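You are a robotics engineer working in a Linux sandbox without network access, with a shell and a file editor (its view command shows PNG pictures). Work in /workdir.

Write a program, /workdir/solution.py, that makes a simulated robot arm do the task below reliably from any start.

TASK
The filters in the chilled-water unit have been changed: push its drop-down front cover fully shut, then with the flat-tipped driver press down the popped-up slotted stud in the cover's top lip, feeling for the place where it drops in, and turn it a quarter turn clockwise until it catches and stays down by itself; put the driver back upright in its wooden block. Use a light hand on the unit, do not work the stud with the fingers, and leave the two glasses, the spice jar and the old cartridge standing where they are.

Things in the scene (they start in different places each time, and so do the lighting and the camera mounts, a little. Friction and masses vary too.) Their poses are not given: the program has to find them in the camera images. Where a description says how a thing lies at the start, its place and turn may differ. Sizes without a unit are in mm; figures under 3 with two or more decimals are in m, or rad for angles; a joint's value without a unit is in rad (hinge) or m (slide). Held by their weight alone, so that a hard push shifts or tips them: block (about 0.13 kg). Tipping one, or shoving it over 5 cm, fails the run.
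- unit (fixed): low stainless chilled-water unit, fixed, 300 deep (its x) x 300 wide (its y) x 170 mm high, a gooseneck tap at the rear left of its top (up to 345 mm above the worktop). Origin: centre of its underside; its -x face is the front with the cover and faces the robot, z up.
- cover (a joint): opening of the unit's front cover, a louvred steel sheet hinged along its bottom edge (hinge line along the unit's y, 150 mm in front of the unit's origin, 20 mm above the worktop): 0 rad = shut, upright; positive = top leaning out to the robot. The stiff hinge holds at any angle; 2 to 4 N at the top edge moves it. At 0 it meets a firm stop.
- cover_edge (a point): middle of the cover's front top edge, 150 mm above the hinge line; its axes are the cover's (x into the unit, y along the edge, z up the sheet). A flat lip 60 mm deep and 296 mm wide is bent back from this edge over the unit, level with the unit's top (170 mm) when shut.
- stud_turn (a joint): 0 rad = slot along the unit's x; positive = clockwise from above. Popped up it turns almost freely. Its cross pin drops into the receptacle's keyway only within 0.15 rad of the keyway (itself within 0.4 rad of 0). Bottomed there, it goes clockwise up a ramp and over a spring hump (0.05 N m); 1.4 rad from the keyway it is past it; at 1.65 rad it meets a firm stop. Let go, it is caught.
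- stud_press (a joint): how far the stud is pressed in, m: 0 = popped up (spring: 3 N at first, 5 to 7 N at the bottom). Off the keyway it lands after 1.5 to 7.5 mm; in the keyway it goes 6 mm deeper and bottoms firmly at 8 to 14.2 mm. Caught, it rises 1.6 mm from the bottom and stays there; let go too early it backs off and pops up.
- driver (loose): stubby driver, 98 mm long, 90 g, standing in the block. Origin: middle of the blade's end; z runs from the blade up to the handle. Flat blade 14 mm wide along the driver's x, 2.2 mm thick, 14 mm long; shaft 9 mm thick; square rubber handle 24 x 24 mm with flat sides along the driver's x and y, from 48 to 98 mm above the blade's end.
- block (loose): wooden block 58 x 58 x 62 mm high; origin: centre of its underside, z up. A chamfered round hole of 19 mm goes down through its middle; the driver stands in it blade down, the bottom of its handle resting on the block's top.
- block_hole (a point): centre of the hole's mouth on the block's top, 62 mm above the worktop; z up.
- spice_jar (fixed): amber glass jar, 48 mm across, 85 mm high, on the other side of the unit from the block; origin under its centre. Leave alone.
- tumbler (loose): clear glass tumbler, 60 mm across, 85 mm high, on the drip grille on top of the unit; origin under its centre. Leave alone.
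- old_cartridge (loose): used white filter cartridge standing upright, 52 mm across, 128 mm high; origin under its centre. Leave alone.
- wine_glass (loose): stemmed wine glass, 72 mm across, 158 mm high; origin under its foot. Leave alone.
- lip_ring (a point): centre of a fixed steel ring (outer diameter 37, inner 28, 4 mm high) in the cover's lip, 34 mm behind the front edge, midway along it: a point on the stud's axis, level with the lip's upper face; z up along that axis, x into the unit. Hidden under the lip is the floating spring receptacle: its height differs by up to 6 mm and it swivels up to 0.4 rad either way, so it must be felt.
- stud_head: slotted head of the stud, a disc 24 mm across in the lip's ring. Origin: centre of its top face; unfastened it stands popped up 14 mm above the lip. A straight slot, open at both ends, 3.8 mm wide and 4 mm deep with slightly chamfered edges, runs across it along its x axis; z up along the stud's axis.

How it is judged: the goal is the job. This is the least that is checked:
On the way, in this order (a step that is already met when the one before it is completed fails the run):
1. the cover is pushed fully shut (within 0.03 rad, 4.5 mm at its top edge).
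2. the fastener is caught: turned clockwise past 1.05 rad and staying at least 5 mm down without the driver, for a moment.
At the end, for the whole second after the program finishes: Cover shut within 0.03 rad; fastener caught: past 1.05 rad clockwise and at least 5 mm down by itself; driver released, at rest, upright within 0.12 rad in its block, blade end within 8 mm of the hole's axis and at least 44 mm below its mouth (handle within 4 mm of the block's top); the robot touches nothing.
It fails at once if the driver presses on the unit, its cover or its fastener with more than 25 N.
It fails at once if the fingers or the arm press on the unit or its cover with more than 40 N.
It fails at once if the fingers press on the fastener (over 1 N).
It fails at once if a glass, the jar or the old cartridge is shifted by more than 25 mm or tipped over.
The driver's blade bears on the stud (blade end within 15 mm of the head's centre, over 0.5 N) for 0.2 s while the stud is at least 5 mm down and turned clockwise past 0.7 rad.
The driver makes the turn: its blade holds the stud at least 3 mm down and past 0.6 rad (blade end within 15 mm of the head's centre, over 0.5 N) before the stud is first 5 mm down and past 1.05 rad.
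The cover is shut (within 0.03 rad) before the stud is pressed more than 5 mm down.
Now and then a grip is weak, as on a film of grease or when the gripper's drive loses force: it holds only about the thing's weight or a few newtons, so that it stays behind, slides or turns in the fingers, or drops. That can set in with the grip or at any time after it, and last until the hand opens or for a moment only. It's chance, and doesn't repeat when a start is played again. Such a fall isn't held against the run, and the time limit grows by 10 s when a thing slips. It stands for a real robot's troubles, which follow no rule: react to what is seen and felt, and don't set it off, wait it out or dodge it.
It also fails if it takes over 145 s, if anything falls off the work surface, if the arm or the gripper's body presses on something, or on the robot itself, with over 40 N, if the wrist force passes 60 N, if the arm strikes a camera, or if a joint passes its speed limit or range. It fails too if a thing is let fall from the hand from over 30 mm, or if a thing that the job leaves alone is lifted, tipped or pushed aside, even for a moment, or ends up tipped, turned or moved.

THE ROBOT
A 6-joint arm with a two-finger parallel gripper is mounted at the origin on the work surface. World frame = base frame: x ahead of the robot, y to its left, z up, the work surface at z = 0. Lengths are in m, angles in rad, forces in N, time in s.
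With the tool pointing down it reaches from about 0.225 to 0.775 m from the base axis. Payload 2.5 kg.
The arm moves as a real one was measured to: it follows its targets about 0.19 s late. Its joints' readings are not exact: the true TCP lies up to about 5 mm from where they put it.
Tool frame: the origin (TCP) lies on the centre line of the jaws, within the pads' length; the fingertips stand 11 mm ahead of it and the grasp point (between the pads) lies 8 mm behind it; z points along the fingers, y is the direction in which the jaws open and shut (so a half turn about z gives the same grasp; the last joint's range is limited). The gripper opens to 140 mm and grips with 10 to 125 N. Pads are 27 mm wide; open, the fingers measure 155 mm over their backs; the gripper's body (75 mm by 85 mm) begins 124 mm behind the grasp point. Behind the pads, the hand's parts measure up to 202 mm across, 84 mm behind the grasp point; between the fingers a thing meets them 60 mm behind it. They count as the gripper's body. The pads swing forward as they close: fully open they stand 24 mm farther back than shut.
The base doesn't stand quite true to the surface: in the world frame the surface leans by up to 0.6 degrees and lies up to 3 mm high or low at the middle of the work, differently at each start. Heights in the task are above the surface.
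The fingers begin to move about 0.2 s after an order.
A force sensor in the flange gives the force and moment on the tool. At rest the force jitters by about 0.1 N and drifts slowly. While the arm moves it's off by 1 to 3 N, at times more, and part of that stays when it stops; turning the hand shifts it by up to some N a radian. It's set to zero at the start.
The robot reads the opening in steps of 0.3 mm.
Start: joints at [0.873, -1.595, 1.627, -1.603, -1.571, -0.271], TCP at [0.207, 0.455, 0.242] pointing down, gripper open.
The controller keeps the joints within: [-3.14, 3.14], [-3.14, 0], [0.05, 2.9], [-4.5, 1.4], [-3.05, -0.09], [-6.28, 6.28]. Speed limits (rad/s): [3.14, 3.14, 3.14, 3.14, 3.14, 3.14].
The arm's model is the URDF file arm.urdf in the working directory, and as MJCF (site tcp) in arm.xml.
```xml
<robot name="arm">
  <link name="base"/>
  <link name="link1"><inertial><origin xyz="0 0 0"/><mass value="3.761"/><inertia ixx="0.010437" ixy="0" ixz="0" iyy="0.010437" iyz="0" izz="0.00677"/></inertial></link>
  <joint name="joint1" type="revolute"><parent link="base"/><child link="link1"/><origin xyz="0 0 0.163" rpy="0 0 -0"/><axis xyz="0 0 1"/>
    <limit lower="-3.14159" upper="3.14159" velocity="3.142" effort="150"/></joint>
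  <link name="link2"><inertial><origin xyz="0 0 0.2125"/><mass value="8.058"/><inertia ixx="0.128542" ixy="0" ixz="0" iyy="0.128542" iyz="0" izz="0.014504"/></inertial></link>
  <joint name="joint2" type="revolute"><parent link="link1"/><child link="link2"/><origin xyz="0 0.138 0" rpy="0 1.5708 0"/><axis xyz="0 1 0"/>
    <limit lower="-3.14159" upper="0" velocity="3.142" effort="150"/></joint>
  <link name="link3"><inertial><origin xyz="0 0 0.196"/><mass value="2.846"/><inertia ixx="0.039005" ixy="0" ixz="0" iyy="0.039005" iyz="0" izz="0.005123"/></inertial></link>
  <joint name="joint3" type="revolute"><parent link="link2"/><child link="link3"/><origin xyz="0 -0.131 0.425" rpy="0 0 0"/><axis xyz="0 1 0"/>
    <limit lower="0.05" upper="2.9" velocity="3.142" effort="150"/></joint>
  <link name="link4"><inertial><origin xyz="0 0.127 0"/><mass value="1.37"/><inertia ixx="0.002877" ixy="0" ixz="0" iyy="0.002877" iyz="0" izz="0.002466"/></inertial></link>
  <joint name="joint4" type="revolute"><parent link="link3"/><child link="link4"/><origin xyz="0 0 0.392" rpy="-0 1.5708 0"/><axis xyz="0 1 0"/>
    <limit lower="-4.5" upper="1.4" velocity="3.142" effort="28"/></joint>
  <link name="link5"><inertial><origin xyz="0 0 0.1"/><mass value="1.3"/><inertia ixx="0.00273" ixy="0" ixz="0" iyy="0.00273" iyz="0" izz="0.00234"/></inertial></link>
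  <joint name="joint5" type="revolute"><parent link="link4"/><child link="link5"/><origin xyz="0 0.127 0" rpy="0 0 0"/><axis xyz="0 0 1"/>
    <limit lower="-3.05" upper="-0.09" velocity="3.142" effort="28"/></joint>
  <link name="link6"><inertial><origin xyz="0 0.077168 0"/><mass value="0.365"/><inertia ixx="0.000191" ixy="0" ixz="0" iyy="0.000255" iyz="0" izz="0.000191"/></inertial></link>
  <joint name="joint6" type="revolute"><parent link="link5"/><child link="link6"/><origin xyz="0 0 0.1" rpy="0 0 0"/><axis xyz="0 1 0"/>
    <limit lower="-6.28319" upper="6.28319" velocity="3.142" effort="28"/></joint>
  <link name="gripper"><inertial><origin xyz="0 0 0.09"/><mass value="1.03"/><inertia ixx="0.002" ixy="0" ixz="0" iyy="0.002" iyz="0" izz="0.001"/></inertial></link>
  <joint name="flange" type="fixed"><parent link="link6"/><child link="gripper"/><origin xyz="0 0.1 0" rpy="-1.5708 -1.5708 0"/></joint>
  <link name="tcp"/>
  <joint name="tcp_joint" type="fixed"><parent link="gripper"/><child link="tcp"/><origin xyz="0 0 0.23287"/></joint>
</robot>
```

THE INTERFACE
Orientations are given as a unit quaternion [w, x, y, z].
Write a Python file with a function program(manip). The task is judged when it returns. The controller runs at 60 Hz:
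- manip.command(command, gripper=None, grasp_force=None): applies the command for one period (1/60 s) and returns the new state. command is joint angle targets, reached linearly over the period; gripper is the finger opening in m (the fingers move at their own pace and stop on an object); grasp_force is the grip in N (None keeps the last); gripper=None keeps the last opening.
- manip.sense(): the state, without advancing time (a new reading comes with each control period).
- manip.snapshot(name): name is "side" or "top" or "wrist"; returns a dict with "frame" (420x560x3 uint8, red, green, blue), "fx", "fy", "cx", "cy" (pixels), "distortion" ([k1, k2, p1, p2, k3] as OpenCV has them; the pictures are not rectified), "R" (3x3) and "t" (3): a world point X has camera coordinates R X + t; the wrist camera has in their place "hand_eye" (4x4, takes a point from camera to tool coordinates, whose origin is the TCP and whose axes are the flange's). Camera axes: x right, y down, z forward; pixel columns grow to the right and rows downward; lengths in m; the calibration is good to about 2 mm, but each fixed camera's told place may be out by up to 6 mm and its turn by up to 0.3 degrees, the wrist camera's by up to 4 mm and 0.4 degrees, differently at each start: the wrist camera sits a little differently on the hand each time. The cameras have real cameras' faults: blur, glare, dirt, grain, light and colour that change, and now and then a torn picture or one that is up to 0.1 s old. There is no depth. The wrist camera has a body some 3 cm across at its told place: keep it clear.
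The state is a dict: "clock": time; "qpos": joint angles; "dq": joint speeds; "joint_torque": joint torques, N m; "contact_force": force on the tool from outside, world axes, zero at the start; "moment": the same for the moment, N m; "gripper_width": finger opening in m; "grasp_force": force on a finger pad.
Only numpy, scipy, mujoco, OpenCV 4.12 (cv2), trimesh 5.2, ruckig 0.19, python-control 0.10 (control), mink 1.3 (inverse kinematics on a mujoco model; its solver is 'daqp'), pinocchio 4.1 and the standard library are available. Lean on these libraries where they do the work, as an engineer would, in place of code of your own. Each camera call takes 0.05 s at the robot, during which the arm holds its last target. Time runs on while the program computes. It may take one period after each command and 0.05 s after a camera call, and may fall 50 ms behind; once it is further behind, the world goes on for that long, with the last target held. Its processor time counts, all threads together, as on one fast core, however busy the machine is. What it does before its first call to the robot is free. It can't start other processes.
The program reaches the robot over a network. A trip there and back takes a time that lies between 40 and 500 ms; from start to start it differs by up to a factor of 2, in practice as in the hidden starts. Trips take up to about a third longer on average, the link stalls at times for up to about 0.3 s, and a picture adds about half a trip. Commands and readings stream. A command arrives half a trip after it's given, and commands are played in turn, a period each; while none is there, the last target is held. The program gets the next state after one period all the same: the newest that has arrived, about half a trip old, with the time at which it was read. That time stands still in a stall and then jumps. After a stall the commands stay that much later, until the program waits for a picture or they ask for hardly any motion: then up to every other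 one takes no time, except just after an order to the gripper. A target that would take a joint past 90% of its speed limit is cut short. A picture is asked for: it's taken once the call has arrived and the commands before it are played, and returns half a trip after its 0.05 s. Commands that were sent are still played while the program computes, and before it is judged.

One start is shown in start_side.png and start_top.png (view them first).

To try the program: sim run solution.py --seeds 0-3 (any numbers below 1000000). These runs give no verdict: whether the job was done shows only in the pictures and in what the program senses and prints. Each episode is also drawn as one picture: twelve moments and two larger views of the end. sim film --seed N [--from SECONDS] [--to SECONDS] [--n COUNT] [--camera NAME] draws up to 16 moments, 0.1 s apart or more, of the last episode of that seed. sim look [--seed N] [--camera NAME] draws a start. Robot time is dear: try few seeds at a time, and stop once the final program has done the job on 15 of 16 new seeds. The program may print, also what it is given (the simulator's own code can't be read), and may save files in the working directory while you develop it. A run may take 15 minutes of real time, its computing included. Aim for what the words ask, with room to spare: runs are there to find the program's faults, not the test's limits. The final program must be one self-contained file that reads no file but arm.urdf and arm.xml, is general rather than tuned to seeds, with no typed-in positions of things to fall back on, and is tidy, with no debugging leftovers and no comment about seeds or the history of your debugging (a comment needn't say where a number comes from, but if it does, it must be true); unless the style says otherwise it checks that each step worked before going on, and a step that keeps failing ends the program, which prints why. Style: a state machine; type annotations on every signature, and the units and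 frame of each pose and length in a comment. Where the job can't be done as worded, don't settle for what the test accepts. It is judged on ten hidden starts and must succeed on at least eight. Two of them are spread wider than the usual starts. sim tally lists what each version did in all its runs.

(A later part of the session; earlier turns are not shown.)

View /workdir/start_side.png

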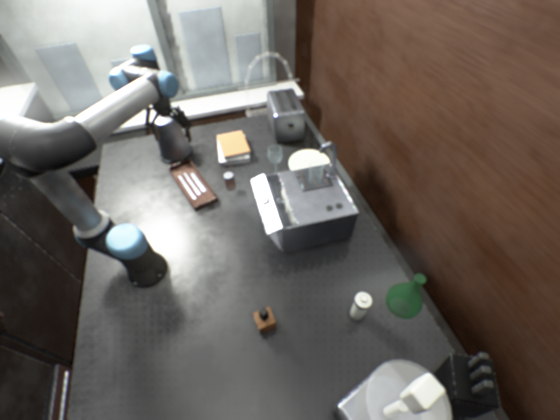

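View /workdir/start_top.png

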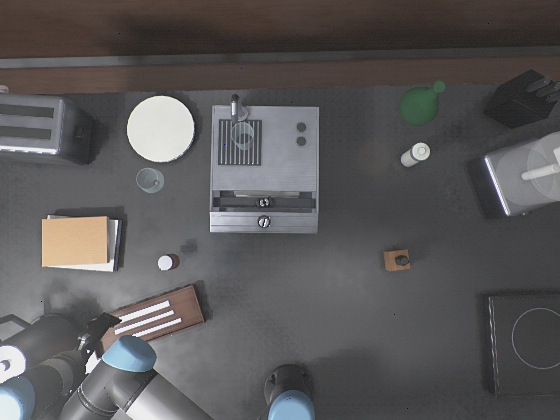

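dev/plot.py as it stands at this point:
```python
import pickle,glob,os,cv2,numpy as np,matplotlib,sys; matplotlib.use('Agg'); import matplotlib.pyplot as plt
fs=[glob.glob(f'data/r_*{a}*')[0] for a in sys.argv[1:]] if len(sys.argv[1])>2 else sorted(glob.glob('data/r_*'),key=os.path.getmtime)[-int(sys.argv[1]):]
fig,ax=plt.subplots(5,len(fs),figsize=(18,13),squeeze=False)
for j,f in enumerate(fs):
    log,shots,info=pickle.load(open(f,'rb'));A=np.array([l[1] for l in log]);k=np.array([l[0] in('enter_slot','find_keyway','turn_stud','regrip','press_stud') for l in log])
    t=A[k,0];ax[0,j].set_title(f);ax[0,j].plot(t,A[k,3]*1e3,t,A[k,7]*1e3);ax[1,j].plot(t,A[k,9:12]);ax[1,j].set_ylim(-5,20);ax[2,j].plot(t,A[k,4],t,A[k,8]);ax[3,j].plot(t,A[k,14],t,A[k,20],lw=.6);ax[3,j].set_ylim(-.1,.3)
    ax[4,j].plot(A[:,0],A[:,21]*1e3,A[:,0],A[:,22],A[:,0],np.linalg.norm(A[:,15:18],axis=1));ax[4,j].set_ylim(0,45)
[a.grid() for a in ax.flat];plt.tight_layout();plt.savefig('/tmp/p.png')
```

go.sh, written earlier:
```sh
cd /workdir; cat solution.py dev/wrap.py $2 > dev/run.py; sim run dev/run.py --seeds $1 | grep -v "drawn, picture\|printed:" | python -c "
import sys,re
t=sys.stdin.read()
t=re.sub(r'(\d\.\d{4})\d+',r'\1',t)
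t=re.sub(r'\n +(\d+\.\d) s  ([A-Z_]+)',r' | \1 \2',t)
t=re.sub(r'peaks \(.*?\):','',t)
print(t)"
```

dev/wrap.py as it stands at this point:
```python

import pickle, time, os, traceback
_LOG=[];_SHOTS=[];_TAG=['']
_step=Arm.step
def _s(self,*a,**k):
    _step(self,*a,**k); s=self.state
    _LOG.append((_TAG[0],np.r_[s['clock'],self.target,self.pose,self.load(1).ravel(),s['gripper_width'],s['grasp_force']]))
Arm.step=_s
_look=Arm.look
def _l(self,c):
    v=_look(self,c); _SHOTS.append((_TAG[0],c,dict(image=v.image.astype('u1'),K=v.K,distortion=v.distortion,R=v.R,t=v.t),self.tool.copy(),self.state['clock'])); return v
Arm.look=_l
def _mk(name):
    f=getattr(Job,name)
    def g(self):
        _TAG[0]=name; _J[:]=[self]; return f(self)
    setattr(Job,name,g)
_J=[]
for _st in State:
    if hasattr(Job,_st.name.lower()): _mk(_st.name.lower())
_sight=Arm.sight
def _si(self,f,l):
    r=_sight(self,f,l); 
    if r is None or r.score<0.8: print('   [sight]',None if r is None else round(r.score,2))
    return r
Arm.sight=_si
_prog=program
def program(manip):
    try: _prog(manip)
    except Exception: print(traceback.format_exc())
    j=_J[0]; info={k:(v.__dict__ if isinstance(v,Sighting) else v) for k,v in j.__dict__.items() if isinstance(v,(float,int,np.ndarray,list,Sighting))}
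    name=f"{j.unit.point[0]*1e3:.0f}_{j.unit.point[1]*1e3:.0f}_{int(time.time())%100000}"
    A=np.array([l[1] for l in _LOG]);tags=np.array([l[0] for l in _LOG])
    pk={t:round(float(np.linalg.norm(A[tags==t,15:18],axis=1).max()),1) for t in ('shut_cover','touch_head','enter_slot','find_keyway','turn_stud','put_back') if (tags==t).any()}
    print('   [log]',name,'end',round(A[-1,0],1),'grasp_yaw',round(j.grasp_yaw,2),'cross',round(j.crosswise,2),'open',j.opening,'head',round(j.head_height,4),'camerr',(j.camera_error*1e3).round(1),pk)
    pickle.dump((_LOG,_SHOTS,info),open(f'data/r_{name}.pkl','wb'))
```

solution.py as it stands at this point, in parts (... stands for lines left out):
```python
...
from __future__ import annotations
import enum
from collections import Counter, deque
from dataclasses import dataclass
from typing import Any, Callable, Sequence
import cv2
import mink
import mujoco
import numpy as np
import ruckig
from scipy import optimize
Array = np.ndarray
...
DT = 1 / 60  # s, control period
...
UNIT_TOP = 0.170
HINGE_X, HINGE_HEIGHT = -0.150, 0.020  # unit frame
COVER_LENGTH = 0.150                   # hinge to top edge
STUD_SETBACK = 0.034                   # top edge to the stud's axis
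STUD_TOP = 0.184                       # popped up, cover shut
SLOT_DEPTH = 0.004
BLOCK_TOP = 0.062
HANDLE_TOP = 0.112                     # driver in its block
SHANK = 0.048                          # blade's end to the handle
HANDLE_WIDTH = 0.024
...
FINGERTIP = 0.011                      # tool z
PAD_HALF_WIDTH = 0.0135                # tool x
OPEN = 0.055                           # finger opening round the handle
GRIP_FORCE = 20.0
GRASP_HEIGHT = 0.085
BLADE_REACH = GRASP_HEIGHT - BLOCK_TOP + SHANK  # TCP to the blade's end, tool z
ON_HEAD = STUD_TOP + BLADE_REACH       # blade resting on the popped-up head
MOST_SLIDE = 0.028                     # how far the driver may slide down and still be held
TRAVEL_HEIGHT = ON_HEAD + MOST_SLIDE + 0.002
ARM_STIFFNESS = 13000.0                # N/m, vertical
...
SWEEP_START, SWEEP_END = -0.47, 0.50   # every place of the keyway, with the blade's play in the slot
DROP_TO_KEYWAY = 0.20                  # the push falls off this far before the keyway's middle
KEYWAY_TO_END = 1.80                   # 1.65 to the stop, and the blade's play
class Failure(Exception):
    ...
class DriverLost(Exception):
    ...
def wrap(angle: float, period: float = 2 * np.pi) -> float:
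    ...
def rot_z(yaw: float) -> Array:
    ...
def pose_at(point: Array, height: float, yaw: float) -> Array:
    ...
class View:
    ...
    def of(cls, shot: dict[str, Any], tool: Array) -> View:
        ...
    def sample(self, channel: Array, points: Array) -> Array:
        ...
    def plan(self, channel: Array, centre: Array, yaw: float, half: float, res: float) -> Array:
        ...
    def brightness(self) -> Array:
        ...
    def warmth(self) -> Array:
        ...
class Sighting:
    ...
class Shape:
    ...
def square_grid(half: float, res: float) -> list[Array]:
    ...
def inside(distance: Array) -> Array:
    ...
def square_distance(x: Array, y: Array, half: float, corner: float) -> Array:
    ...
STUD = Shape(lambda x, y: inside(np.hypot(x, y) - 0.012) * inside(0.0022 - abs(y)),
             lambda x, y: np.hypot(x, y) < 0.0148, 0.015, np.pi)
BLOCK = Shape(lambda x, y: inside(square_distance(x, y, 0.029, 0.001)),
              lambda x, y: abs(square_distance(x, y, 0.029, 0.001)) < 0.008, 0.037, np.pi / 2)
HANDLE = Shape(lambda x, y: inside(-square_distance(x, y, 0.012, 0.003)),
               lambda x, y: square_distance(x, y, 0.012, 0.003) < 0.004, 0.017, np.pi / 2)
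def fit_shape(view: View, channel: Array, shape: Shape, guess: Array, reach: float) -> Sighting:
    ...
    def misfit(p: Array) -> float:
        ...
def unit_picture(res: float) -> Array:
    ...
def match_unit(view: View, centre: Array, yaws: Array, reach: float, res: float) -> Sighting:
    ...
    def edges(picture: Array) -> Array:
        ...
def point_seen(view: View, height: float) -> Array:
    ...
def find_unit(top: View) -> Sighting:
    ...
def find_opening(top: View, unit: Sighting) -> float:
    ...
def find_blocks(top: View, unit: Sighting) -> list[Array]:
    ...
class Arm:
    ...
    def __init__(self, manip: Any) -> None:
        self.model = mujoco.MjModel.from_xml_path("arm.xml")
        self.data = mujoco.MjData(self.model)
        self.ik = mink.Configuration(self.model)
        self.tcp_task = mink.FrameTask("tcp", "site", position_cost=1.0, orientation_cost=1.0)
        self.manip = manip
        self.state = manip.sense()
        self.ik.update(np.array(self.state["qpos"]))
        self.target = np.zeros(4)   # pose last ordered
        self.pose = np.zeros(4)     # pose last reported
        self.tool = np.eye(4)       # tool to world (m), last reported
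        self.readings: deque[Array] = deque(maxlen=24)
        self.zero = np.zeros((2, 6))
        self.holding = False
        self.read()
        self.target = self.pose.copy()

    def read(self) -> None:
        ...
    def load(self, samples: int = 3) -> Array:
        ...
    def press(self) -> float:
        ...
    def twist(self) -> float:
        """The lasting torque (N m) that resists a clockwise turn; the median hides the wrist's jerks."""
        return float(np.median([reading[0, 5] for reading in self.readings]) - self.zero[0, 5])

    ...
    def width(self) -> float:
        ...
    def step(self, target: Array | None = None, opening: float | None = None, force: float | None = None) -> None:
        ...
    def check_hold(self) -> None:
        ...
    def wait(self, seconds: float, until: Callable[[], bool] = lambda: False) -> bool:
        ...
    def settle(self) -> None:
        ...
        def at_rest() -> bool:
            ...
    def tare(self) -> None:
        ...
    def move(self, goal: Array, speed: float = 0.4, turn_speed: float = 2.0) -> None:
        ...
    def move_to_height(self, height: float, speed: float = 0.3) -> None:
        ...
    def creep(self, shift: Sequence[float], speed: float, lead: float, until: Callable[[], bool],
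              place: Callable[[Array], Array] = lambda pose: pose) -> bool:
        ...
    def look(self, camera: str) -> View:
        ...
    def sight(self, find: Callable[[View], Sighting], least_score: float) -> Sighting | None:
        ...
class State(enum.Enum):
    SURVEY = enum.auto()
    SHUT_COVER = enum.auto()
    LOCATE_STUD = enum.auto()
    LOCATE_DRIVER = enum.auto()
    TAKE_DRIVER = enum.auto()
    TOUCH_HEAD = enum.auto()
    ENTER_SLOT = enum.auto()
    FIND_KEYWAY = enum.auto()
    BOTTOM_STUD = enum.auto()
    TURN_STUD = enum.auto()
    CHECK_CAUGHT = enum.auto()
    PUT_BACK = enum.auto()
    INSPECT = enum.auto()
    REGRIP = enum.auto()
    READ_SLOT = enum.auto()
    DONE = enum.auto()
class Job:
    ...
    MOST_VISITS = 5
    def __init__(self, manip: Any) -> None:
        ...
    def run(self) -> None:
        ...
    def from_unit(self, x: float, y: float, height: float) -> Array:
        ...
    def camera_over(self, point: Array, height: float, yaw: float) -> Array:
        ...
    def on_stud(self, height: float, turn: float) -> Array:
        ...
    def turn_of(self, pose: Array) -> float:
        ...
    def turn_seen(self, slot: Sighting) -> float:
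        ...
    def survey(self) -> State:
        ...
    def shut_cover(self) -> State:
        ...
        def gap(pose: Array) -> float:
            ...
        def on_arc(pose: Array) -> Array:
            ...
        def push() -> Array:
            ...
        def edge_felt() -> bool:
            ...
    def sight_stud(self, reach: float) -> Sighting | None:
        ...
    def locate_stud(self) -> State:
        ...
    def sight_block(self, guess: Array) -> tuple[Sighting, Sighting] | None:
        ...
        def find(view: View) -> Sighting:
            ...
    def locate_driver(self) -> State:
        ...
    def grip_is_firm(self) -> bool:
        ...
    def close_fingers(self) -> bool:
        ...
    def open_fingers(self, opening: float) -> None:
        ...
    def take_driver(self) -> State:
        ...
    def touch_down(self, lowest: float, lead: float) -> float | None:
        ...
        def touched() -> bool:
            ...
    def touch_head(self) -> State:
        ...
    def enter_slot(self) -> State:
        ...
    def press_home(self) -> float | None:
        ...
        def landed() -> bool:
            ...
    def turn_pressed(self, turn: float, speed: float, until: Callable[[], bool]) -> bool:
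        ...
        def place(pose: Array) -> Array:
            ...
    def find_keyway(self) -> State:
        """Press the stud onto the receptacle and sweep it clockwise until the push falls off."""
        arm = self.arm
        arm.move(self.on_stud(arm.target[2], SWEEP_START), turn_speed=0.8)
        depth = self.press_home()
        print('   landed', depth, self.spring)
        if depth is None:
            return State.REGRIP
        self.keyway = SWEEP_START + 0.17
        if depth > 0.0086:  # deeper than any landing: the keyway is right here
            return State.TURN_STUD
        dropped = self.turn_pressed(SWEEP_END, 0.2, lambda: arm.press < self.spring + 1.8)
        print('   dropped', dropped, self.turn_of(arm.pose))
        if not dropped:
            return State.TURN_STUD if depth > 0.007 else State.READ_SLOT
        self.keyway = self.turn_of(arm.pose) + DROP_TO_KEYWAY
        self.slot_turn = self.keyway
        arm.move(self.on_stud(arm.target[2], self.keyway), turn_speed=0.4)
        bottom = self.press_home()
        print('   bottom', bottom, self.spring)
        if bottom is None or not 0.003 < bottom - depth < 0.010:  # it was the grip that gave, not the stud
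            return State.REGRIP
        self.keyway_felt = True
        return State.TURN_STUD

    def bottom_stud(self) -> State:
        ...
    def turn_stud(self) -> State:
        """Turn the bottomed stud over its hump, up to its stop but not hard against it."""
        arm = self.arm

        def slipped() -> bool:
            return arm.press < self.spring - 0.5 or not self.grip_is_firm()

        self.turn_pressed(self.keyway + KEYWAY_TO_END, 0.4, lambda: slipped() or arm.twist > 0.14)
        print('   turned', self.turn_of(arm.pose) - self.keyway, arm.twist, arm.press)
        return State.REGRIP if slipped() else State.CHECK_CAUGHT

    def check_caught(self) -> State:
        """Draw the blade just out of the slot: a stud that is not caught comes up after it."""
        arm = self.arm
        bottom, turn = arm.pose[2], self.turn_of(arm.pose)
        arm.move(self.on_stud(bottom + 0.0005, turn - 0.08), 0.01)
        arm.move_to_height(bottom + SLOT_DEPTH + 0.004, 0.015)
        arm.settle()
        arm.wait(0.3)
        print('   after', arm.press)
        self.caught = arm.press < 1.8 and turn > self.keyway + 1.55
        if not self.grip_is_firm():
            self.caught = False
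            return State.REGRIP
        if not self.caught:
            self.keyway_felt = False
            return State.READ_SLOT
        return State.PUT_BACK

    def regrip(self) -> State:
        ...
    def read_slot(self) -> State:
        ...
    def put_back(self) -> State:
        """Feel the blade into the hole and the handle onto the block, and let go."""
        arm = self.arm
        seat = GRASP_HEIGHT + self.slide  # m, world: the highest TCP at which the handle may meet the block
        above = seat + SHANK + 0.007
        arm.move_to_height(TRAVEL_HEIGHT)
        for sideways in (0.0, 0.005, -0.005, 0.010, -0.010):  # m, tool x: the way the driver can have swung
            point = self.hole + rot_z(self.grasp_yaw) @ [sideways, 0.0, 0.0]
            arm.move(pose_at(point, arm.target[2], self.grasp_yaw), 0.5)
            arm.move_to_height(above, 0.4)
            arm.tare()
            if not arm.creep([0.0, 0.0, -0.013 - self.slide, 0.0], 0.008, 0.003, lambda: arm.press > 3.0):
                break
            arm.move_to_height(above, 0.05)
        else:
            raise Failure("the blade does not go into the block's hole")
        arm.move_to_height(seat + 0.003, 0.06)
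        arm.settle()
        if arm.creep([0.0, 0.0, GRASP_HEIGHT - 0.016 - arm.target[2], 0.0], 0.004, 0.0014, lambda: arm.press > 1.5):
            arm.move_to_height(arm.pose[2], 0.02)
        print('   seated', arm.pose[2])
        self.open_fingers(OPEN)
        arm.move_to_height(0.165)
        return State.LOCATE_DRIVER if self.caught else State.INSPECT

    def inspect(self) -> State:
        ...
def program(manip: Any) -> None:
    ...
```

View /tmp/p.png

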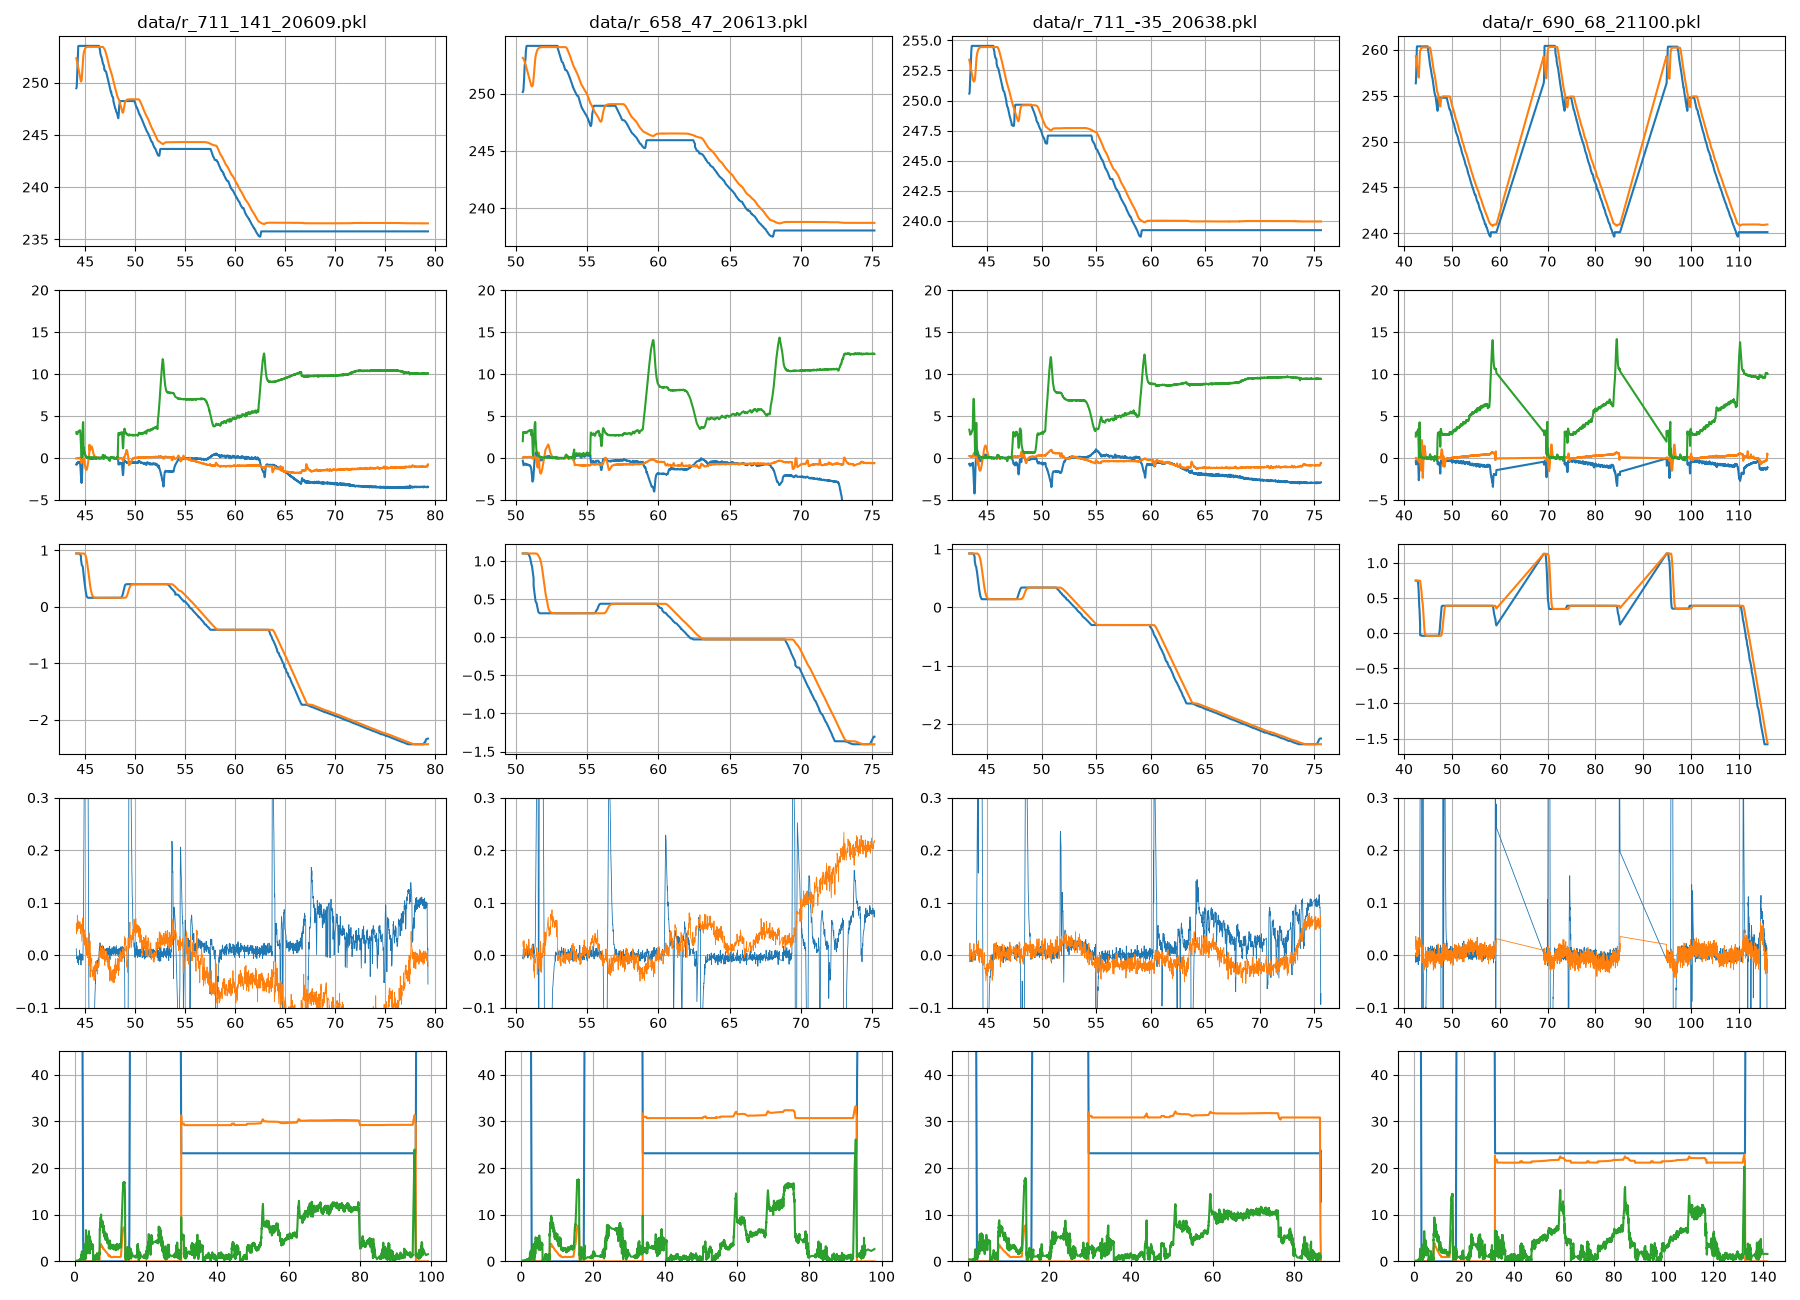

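```bash
cd /workdir; cat > dev/ed.py <<'E'
class Ed:
    def __init__(s): s.t=open('solution.py').read()
    def rep(s,a,b):
        assert s.t.count(a)==1,(a,s.t.count(a)); s.t=s.t.replace(a,b)
    def save(s): open('solution.py','w').write(s.t)
E
cat > dev/edit2.py <<'E'
from ed import Ed
e=Ed()
e.rep('deque(maxlen=24)','deque(maxlen=90)')
e.rep('''        """The lasting torque (N m) that resists a clockwise turn; the median hides the wrist's jerks."""
        return float(np.median([reading[0, 5] for reading in self.readings]) - self.zero[0, 5])
''','''        """The torque (N m) that resists a clockwise turn; true only at rest or at a steady speed."""
        return float(self.load(10)[0, 5])

    @property
    def twist_rise(self) -> float:
        """How much (N m) that torque has grown over the last second, by the flange sensor."""
        torques = [reading[1, 5] for reading in self.readings]
        return float(np.mean(torques[-6:]) - np.median(torques[:45]))
''')
e.rep('''        self.turn_pressed(self.keyway + KEYWAY_TO_END, 0.4, lambda: slipped() or arm.twist > 0.14)
''','''        def jammed() -> bool:
            return arm.twist > 0.13 and arm.twist_rise > 0.08

        for _ in range(4):
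            stopped = self.turn_pressed(self.keyway + KEYWAY_TO_END, 0.4, lambda: slipped() or jammed())
            if not stopped or slipped():
                break
            arm.settle()
            arm.wait(0.2)
            print('   paused', self.turn_of(arm.pose) - self.keyway, arm.twist)
            if arm.twist > 0.13:  # not the hump, nor a jerk of the wrist
                break
''')
e.rep('depth > 0.0086','depth > 0.0083')
e.rep('turn > self.keyway + 1.55','turn > self.keyway + 1.5')
e.save()
E
python dev/edit2.py
python - <<'E'
s=open('/workdir/dev/wrap.py').read()
s=s.replace("    j=_J[0]; info","    _dump()\ndef _dump():\n    j=_J[0]; info")
s=s.replace("Arm.step=_s","    if s['clock']>141 and len(_TAG)==1: _TAG.append(0); _dump()\nArm.step=_s")
open('/workdir/dev/wrap.py','w').write(s)
E
bash dev/go.sh 8-9; python dev/plot.py 2
```

View /tmp/p.png

```text
seed 8: ran (93.45 s, 0.88 s of it while the program computed)
   {'wrist_N': 21.66, 'joint_speed': 0.76} | 0.0 SURVEY | 0.5 SHUT_COVER | 16.2 LOCATE_STUD | 25.0 LOCATE_DRIVER
       block 0.9314 handle 0.9434 0.3384 | 30.4 TAKE_DRIVER
       grip True 0.0231 -0.0091 | 34.0 TOUCH_HEAD | 42.7 ENTER_SLOT
       try 0.0 0.0 0.0 -0.0039 | 47.3 FIND_KEYWAY
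       landed 0.0039 3.7173
       dropped True -0.0723
       bottom 0.0117 6.6430 | 63.1 TURN_STUD
       turned 1.7819 -0.1989 9.8390 | 68.2 CHECK_CAUGHT
       after 0.0081 | 70.5 PUT_BACK
       seated 0.0890 | 84.1 LOCATE_DRIVER
       block 0.9293 handle 0.9384 0.3059 | 86.7 INSPECT
    The stud is turned 1.70 rad and about 9 mm down.
       [log] 697_3_21611 end 91.7 grasp_yaw 0.31 cross 0.0 open 0.5200 head 0.2588 camerr [-2.4  0.2  0. ] {'shut_cover': 15.6, 'touch_head': 5.3, 'enter_slot': 4.3, 'find_keyway': 13.8, 'turn_stud': 12.4, 'put_back': 22.8}
seed 9: ran (95.04 s, 0.76 s of it while the program computed)
   {'wrist_N': 18.13, 'joint_speed': 0.83} | 0.0 SURVEY | 0.7 SHUT_COVER | 15.9 LOCATE_STUD | 25.9 LOCATE_DRIVER
       block 0.9406 handle 0.9418 -0.7494 | 31.4 TAKE_DRIVER
       grip True 0.0231 -0.0091 | 35.6 TOUCH_HEAD | 46.7 ENTER_SLOT
       try 0.0 0.0 0.0 -0.0039 | 51.9 FIND_KEYWAY
       landed 0.0091 5.0092 | 61.2 TURN_STUD
       turned 1.7743 -0.2430 7.5203 | 67.5 CHECK_CAUGHT
       after -0.0062 | 69.9 PUT_BACK
       seated 0.0853 | 84.2 LOCATE_DRIVER
       block 0.9425 handle 0.9433 -0.7512 | 87.5 INSPECT
    The stud is turned 1.28 rad and about 7 mm down.
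       [log] 745_37_21614 end 93.2 grasp_yaw -0.75 cross 0.0 open 0.5000 head 0.2554 camerr [-0.5 -2.1  0. ] {'shut_cover': 14.6, 'touch_head': 6.5, 'enter_slot': 12.4, 'find_keyway': 13.5, 'turn_stud': 14.3, 'put_back': 19.9}
2 run
```

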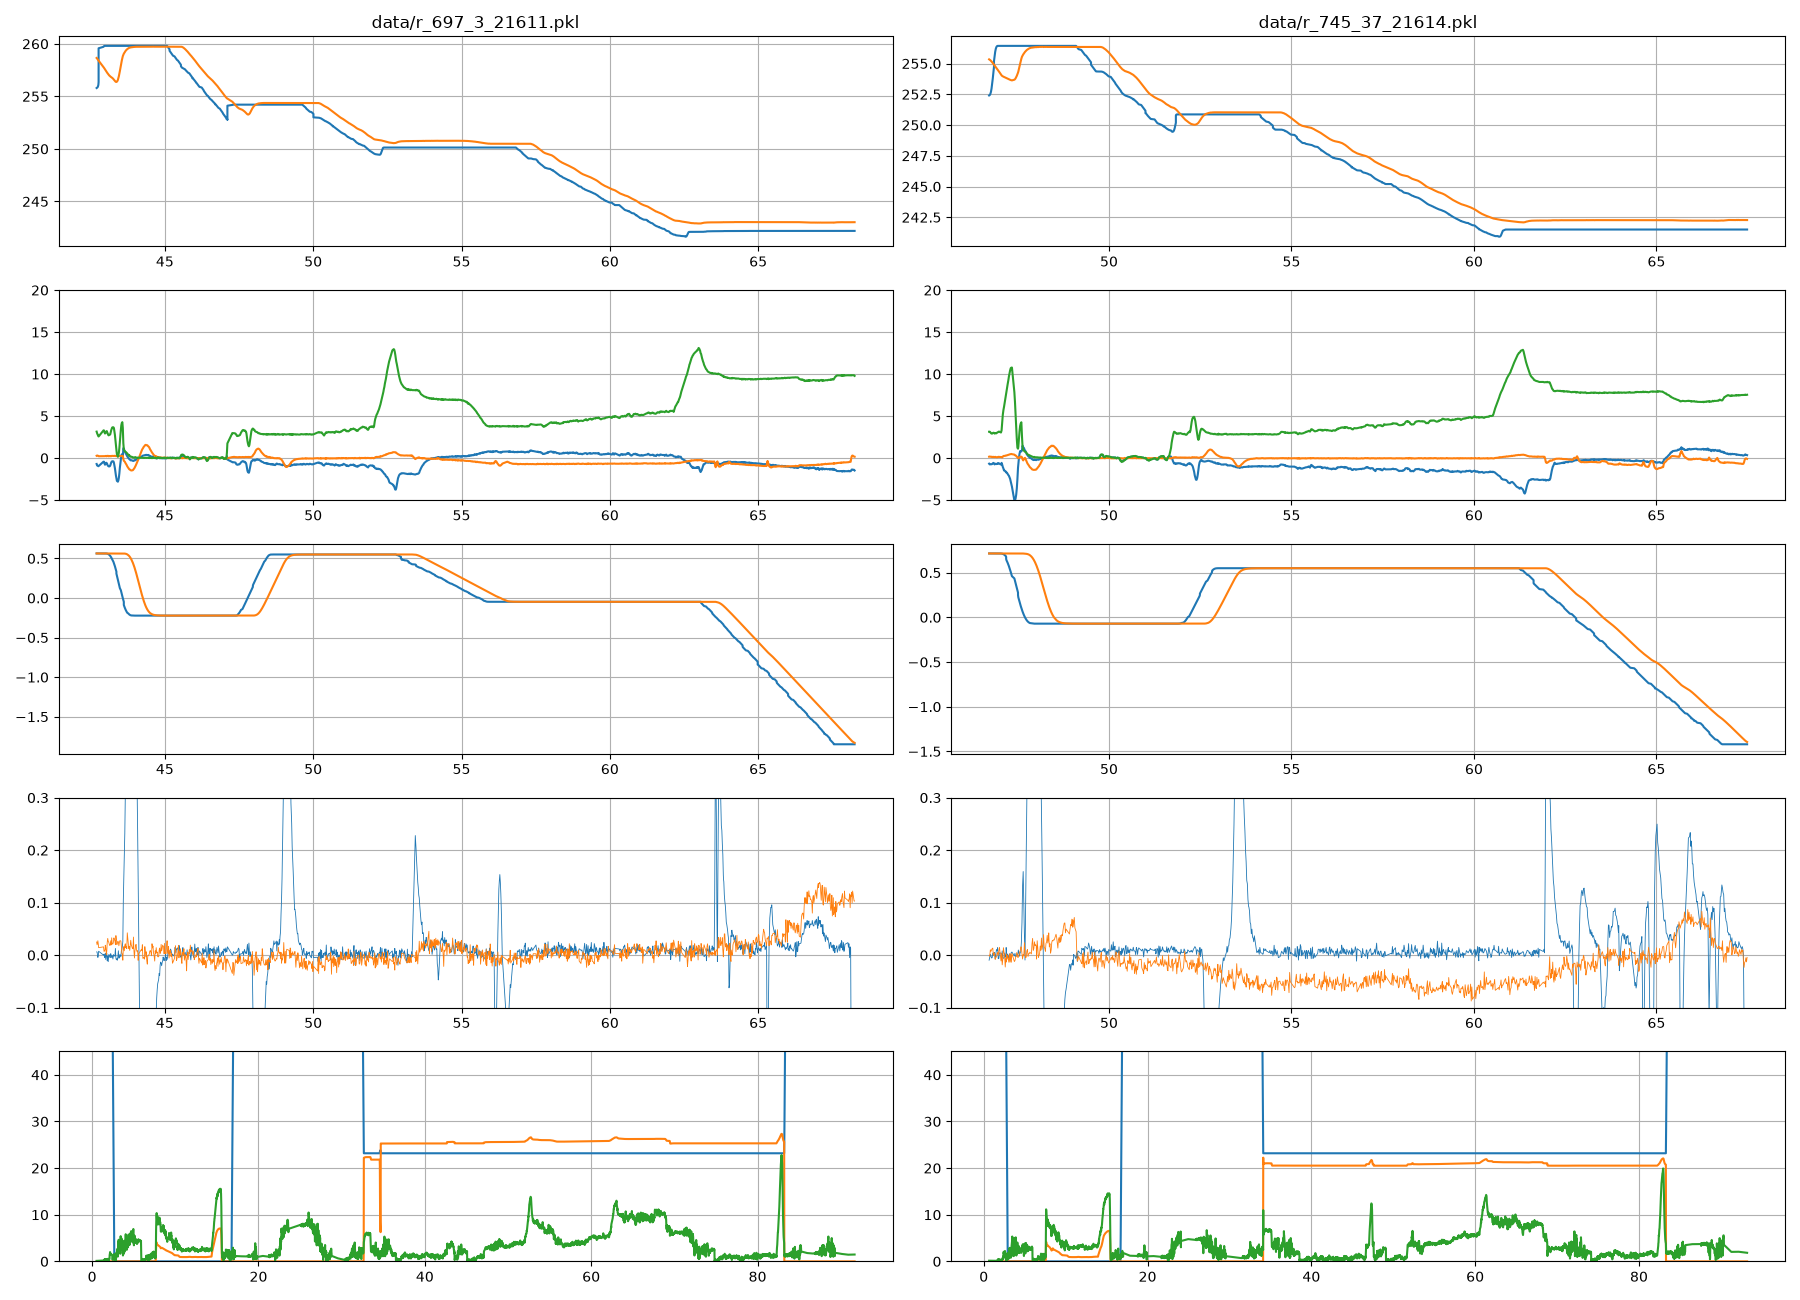

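```bash
cd /workdir; cat > dev/edit3.py <<'E'
from ed import Ed
e=Ed()
e.rep('arm.move_to_height(seat + 0.003, 0.06)','arm.move_to_height(seat + 0.003 + min(self.slide, 0.003), 0.06)')
e.save()
E
python dev/edit3.py
cat > dev/f_cross.py <<'E'
_i=Job.__init__
def _i2(self,m): _i(self,m); self.grasp_yaw=np.pi/2
Job.__init__=_i2
E
cat > dev/f_slip.py <<'E'
class Loose:
    """Emulates a greasy grip by opening the jaws a hair until the program opens them."""
    def __init__(s,m): s.m=m; s.on=False; s.done=False; s.n=0
    def sense(s): return s.m.sense()
    def snapshot(s,n): return s.m.snapshot(n)
    def command(s,q,gripper=None,grasp_force=None):
        if _J and not s.done:
            j=_J[0]; late=j.unit.yaw<0
            if (late and _TAG[0]=='turn_stud' and j.turn_of(j.arm.target)>j.keyway+1.7) or (not late and _TAG[0]=='find_keyway' and j.arm.target[2]<j.floor_height-0.0015):
                s.on=s.done=True; gripper=0.0246; print('   [loosen]',late)
        if s.on and gripper is not None and gripper>0.03: s.on=False
        st=dict(s.m.command(q,gripper=gripper,grasp_force=grasp_force))
        if s.on: st['grasp_force']=20.
        return st
_p2=program
def program(m): _p2(Loose(m))
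E
bash dev/go.sh 18 dev/f_cross.py;  bash dev/go.sh 21-22 dev/f_slip.py; python dev/plot.py 3
```

View /tmp/p.png

```text
seed 18: ran (86.81 s, 0.89 s of it while the program computed)
   {'wrist_N': 16.96, 'joint_speed': 0.88} | 0.0 SURVEY | 0.4 SHUT_COVER | 13.1 LOCATE_STUD | 20.8 LOCATE_DRIVER
       block 0.9327 handle 0.9618 -0.3004 | 25.4 TAKE_DRIVER
       grip True 0.0231 -0.0091 | 29.6 TOUCH_HEAD | 37.6 ENTER_SLOT
       try 0.0 0.0 0.0 4.3531e-05
       try 1.5707 0.0 0.0 -0.0039 | 45.4 FIND_KEYWAY
       landed 0.0027 3.3383
       dropped True -0.2103
       bottom 0.0104 5.2404 | 56.8 TURN_STUD
       turned 1.7804 -0.1668 9.9666 | 61.9 CHECK_CAUGHT
       after 0.0152 | 64.0 PUT_BACK
       seated 0.0852 | 77.7 LOCATE_DRIVER
       block 0.9311 handle 0.9578 -0.3047 | 80.5 INSPECT
    The stud is turned 1.56 rad and about 8 mm down.
       [log] 675_-33_21838 end 85.2 grasp_yaw -0.3 cross 1.57 open 0.3200 head 0.2573 camerr [-3.7 -1.3  0. ] {'shut_cover': 16.0, 'touch_head': 7.3, 'enter_slot': 4.1, 'find_keyway': 14.5, 'turn_stud': 11.1, 'put_back': 18.1}
1 run

seed 21: ran (120.27 s, 1.29 s of it while the program computed)
   {'wrist_N': 13.87, 'joint_speed': 0.76} | 0.0 SURVEY | 0.4 SHUT_COVER | 13.4 LOCATE_STUD
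       [sight] 0.75 | 22.0 LOCATE_DRIVER
       block 0.8487 handle 0.8008 0.0829 | 27.9 TAKE_DRIVER
       grip True 0.0231 -0.0091 | 31.7 TOUCH_HEAD | 41.0 ENTER_SLOT
       try 0.0 0.0 0.0 -0.0040 | 45.6 FIND_KEYWAY
       landed 0.0040 3.7014
       dropped True 0.1245
       bottom 0.0117 5.5848 | 61.8 TURN_STUD
       [loosen] True
       turned 1.7259 0.0092 4.6612 | 66.8 REGRIP | 71.2 READ_SLOT
       slot 1.9544 | 76.7 TOUCH_HEAD | 79.5 ENTER_SLOT
       try 0.0 0.0 0.0 -0.0039 | 84.2 BOTTOM_STUD | 87.0 TURN_STUD
       turned 1.7749 -0.1245 8.9931 | 88.2 CHECK_CAUGHT
       after 0.0088 | 90.5 PUT_BACK
       seated 0.0934 | 110.8 LOCATE_DRIVER
       block 0.8607 handle 0.8113 0.1003 | 113.5 INSPECT
    The stud is turned 1.92 rad and about 9 mm down.
       [log] 705_111_22082 end 118.6 grasp_yaw 0.1 cross 0.0 open 0.3800 head 0.2538 camerr [ 0.1 -1.1  0. ] {'shut_cover': 13.6, 'touch_head': 4.6, 'enter_slot': 8.8, 'find_keyway': 14.6, 'turn_stud': 12.3, 'put_back': 15.0}
seed 22: ran (125.26 s, 1.14 s of it while the program computed)
   {'wrist_N': 24.53, 'joint_speed': 0.75} | 0.0 SURVEY | 0.4 SHUT_COVER | 14.3 LOCATE_STUD
       [sight] 0.76 | 23.5 LOCATE_DRIVER
       block 0.9564 handle 0.8303 -0.6503 | 28.8 TAKE_DRIVER
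       grip True 0.0231 -0.0091 | 32.7 TOUCH_HEAD | 43.1 ENTER_SLOT
       try 0.0 0.0 0.0 -0.0039 | 48.1 FIND_KEYWAY
       [loosen] False
       landed None 0.0 | 59.8 REGRIP | 62.2 READ_SLOT
       [sight] 0.74
       slot -0.4641 | 67.0 TOUCH_HEAD | 70.0 ENTER_SLOT
       try 0.0 0.0 0.0 -0.0040 | 75.0 FIND_KEYWAY
       landed 0.0092 4.9799 | 82.5 TURN_STUD
       turned 1.7774 -0.2350 8.2363 | 88.2 CHECK_CAUGHT
       after 0.0222 | 90.4 PUT_BACK
       seated 0.0851 | 115.5 LOCATE_DRIVER
       block 0.9564 handle 0.8148 -0.6568 | 118.5 INSPECT
       [sight] 0.77
    The stud is turned 1.27 rad and about 8 mm down.
       [log] 644_5_22080 end 123.5 grasp_yaw -0.66 cross 0.0 open 0.3250 head 0.2537 camerr [-2. -1.  0.] {'shut_cover': 17.8, 'touch_head': 4.5, 'enter_slot': 9.6, 'find_keyway': 15.7, 'turn_stud': 16.1, 'put_back': 25.1}
2 run
```

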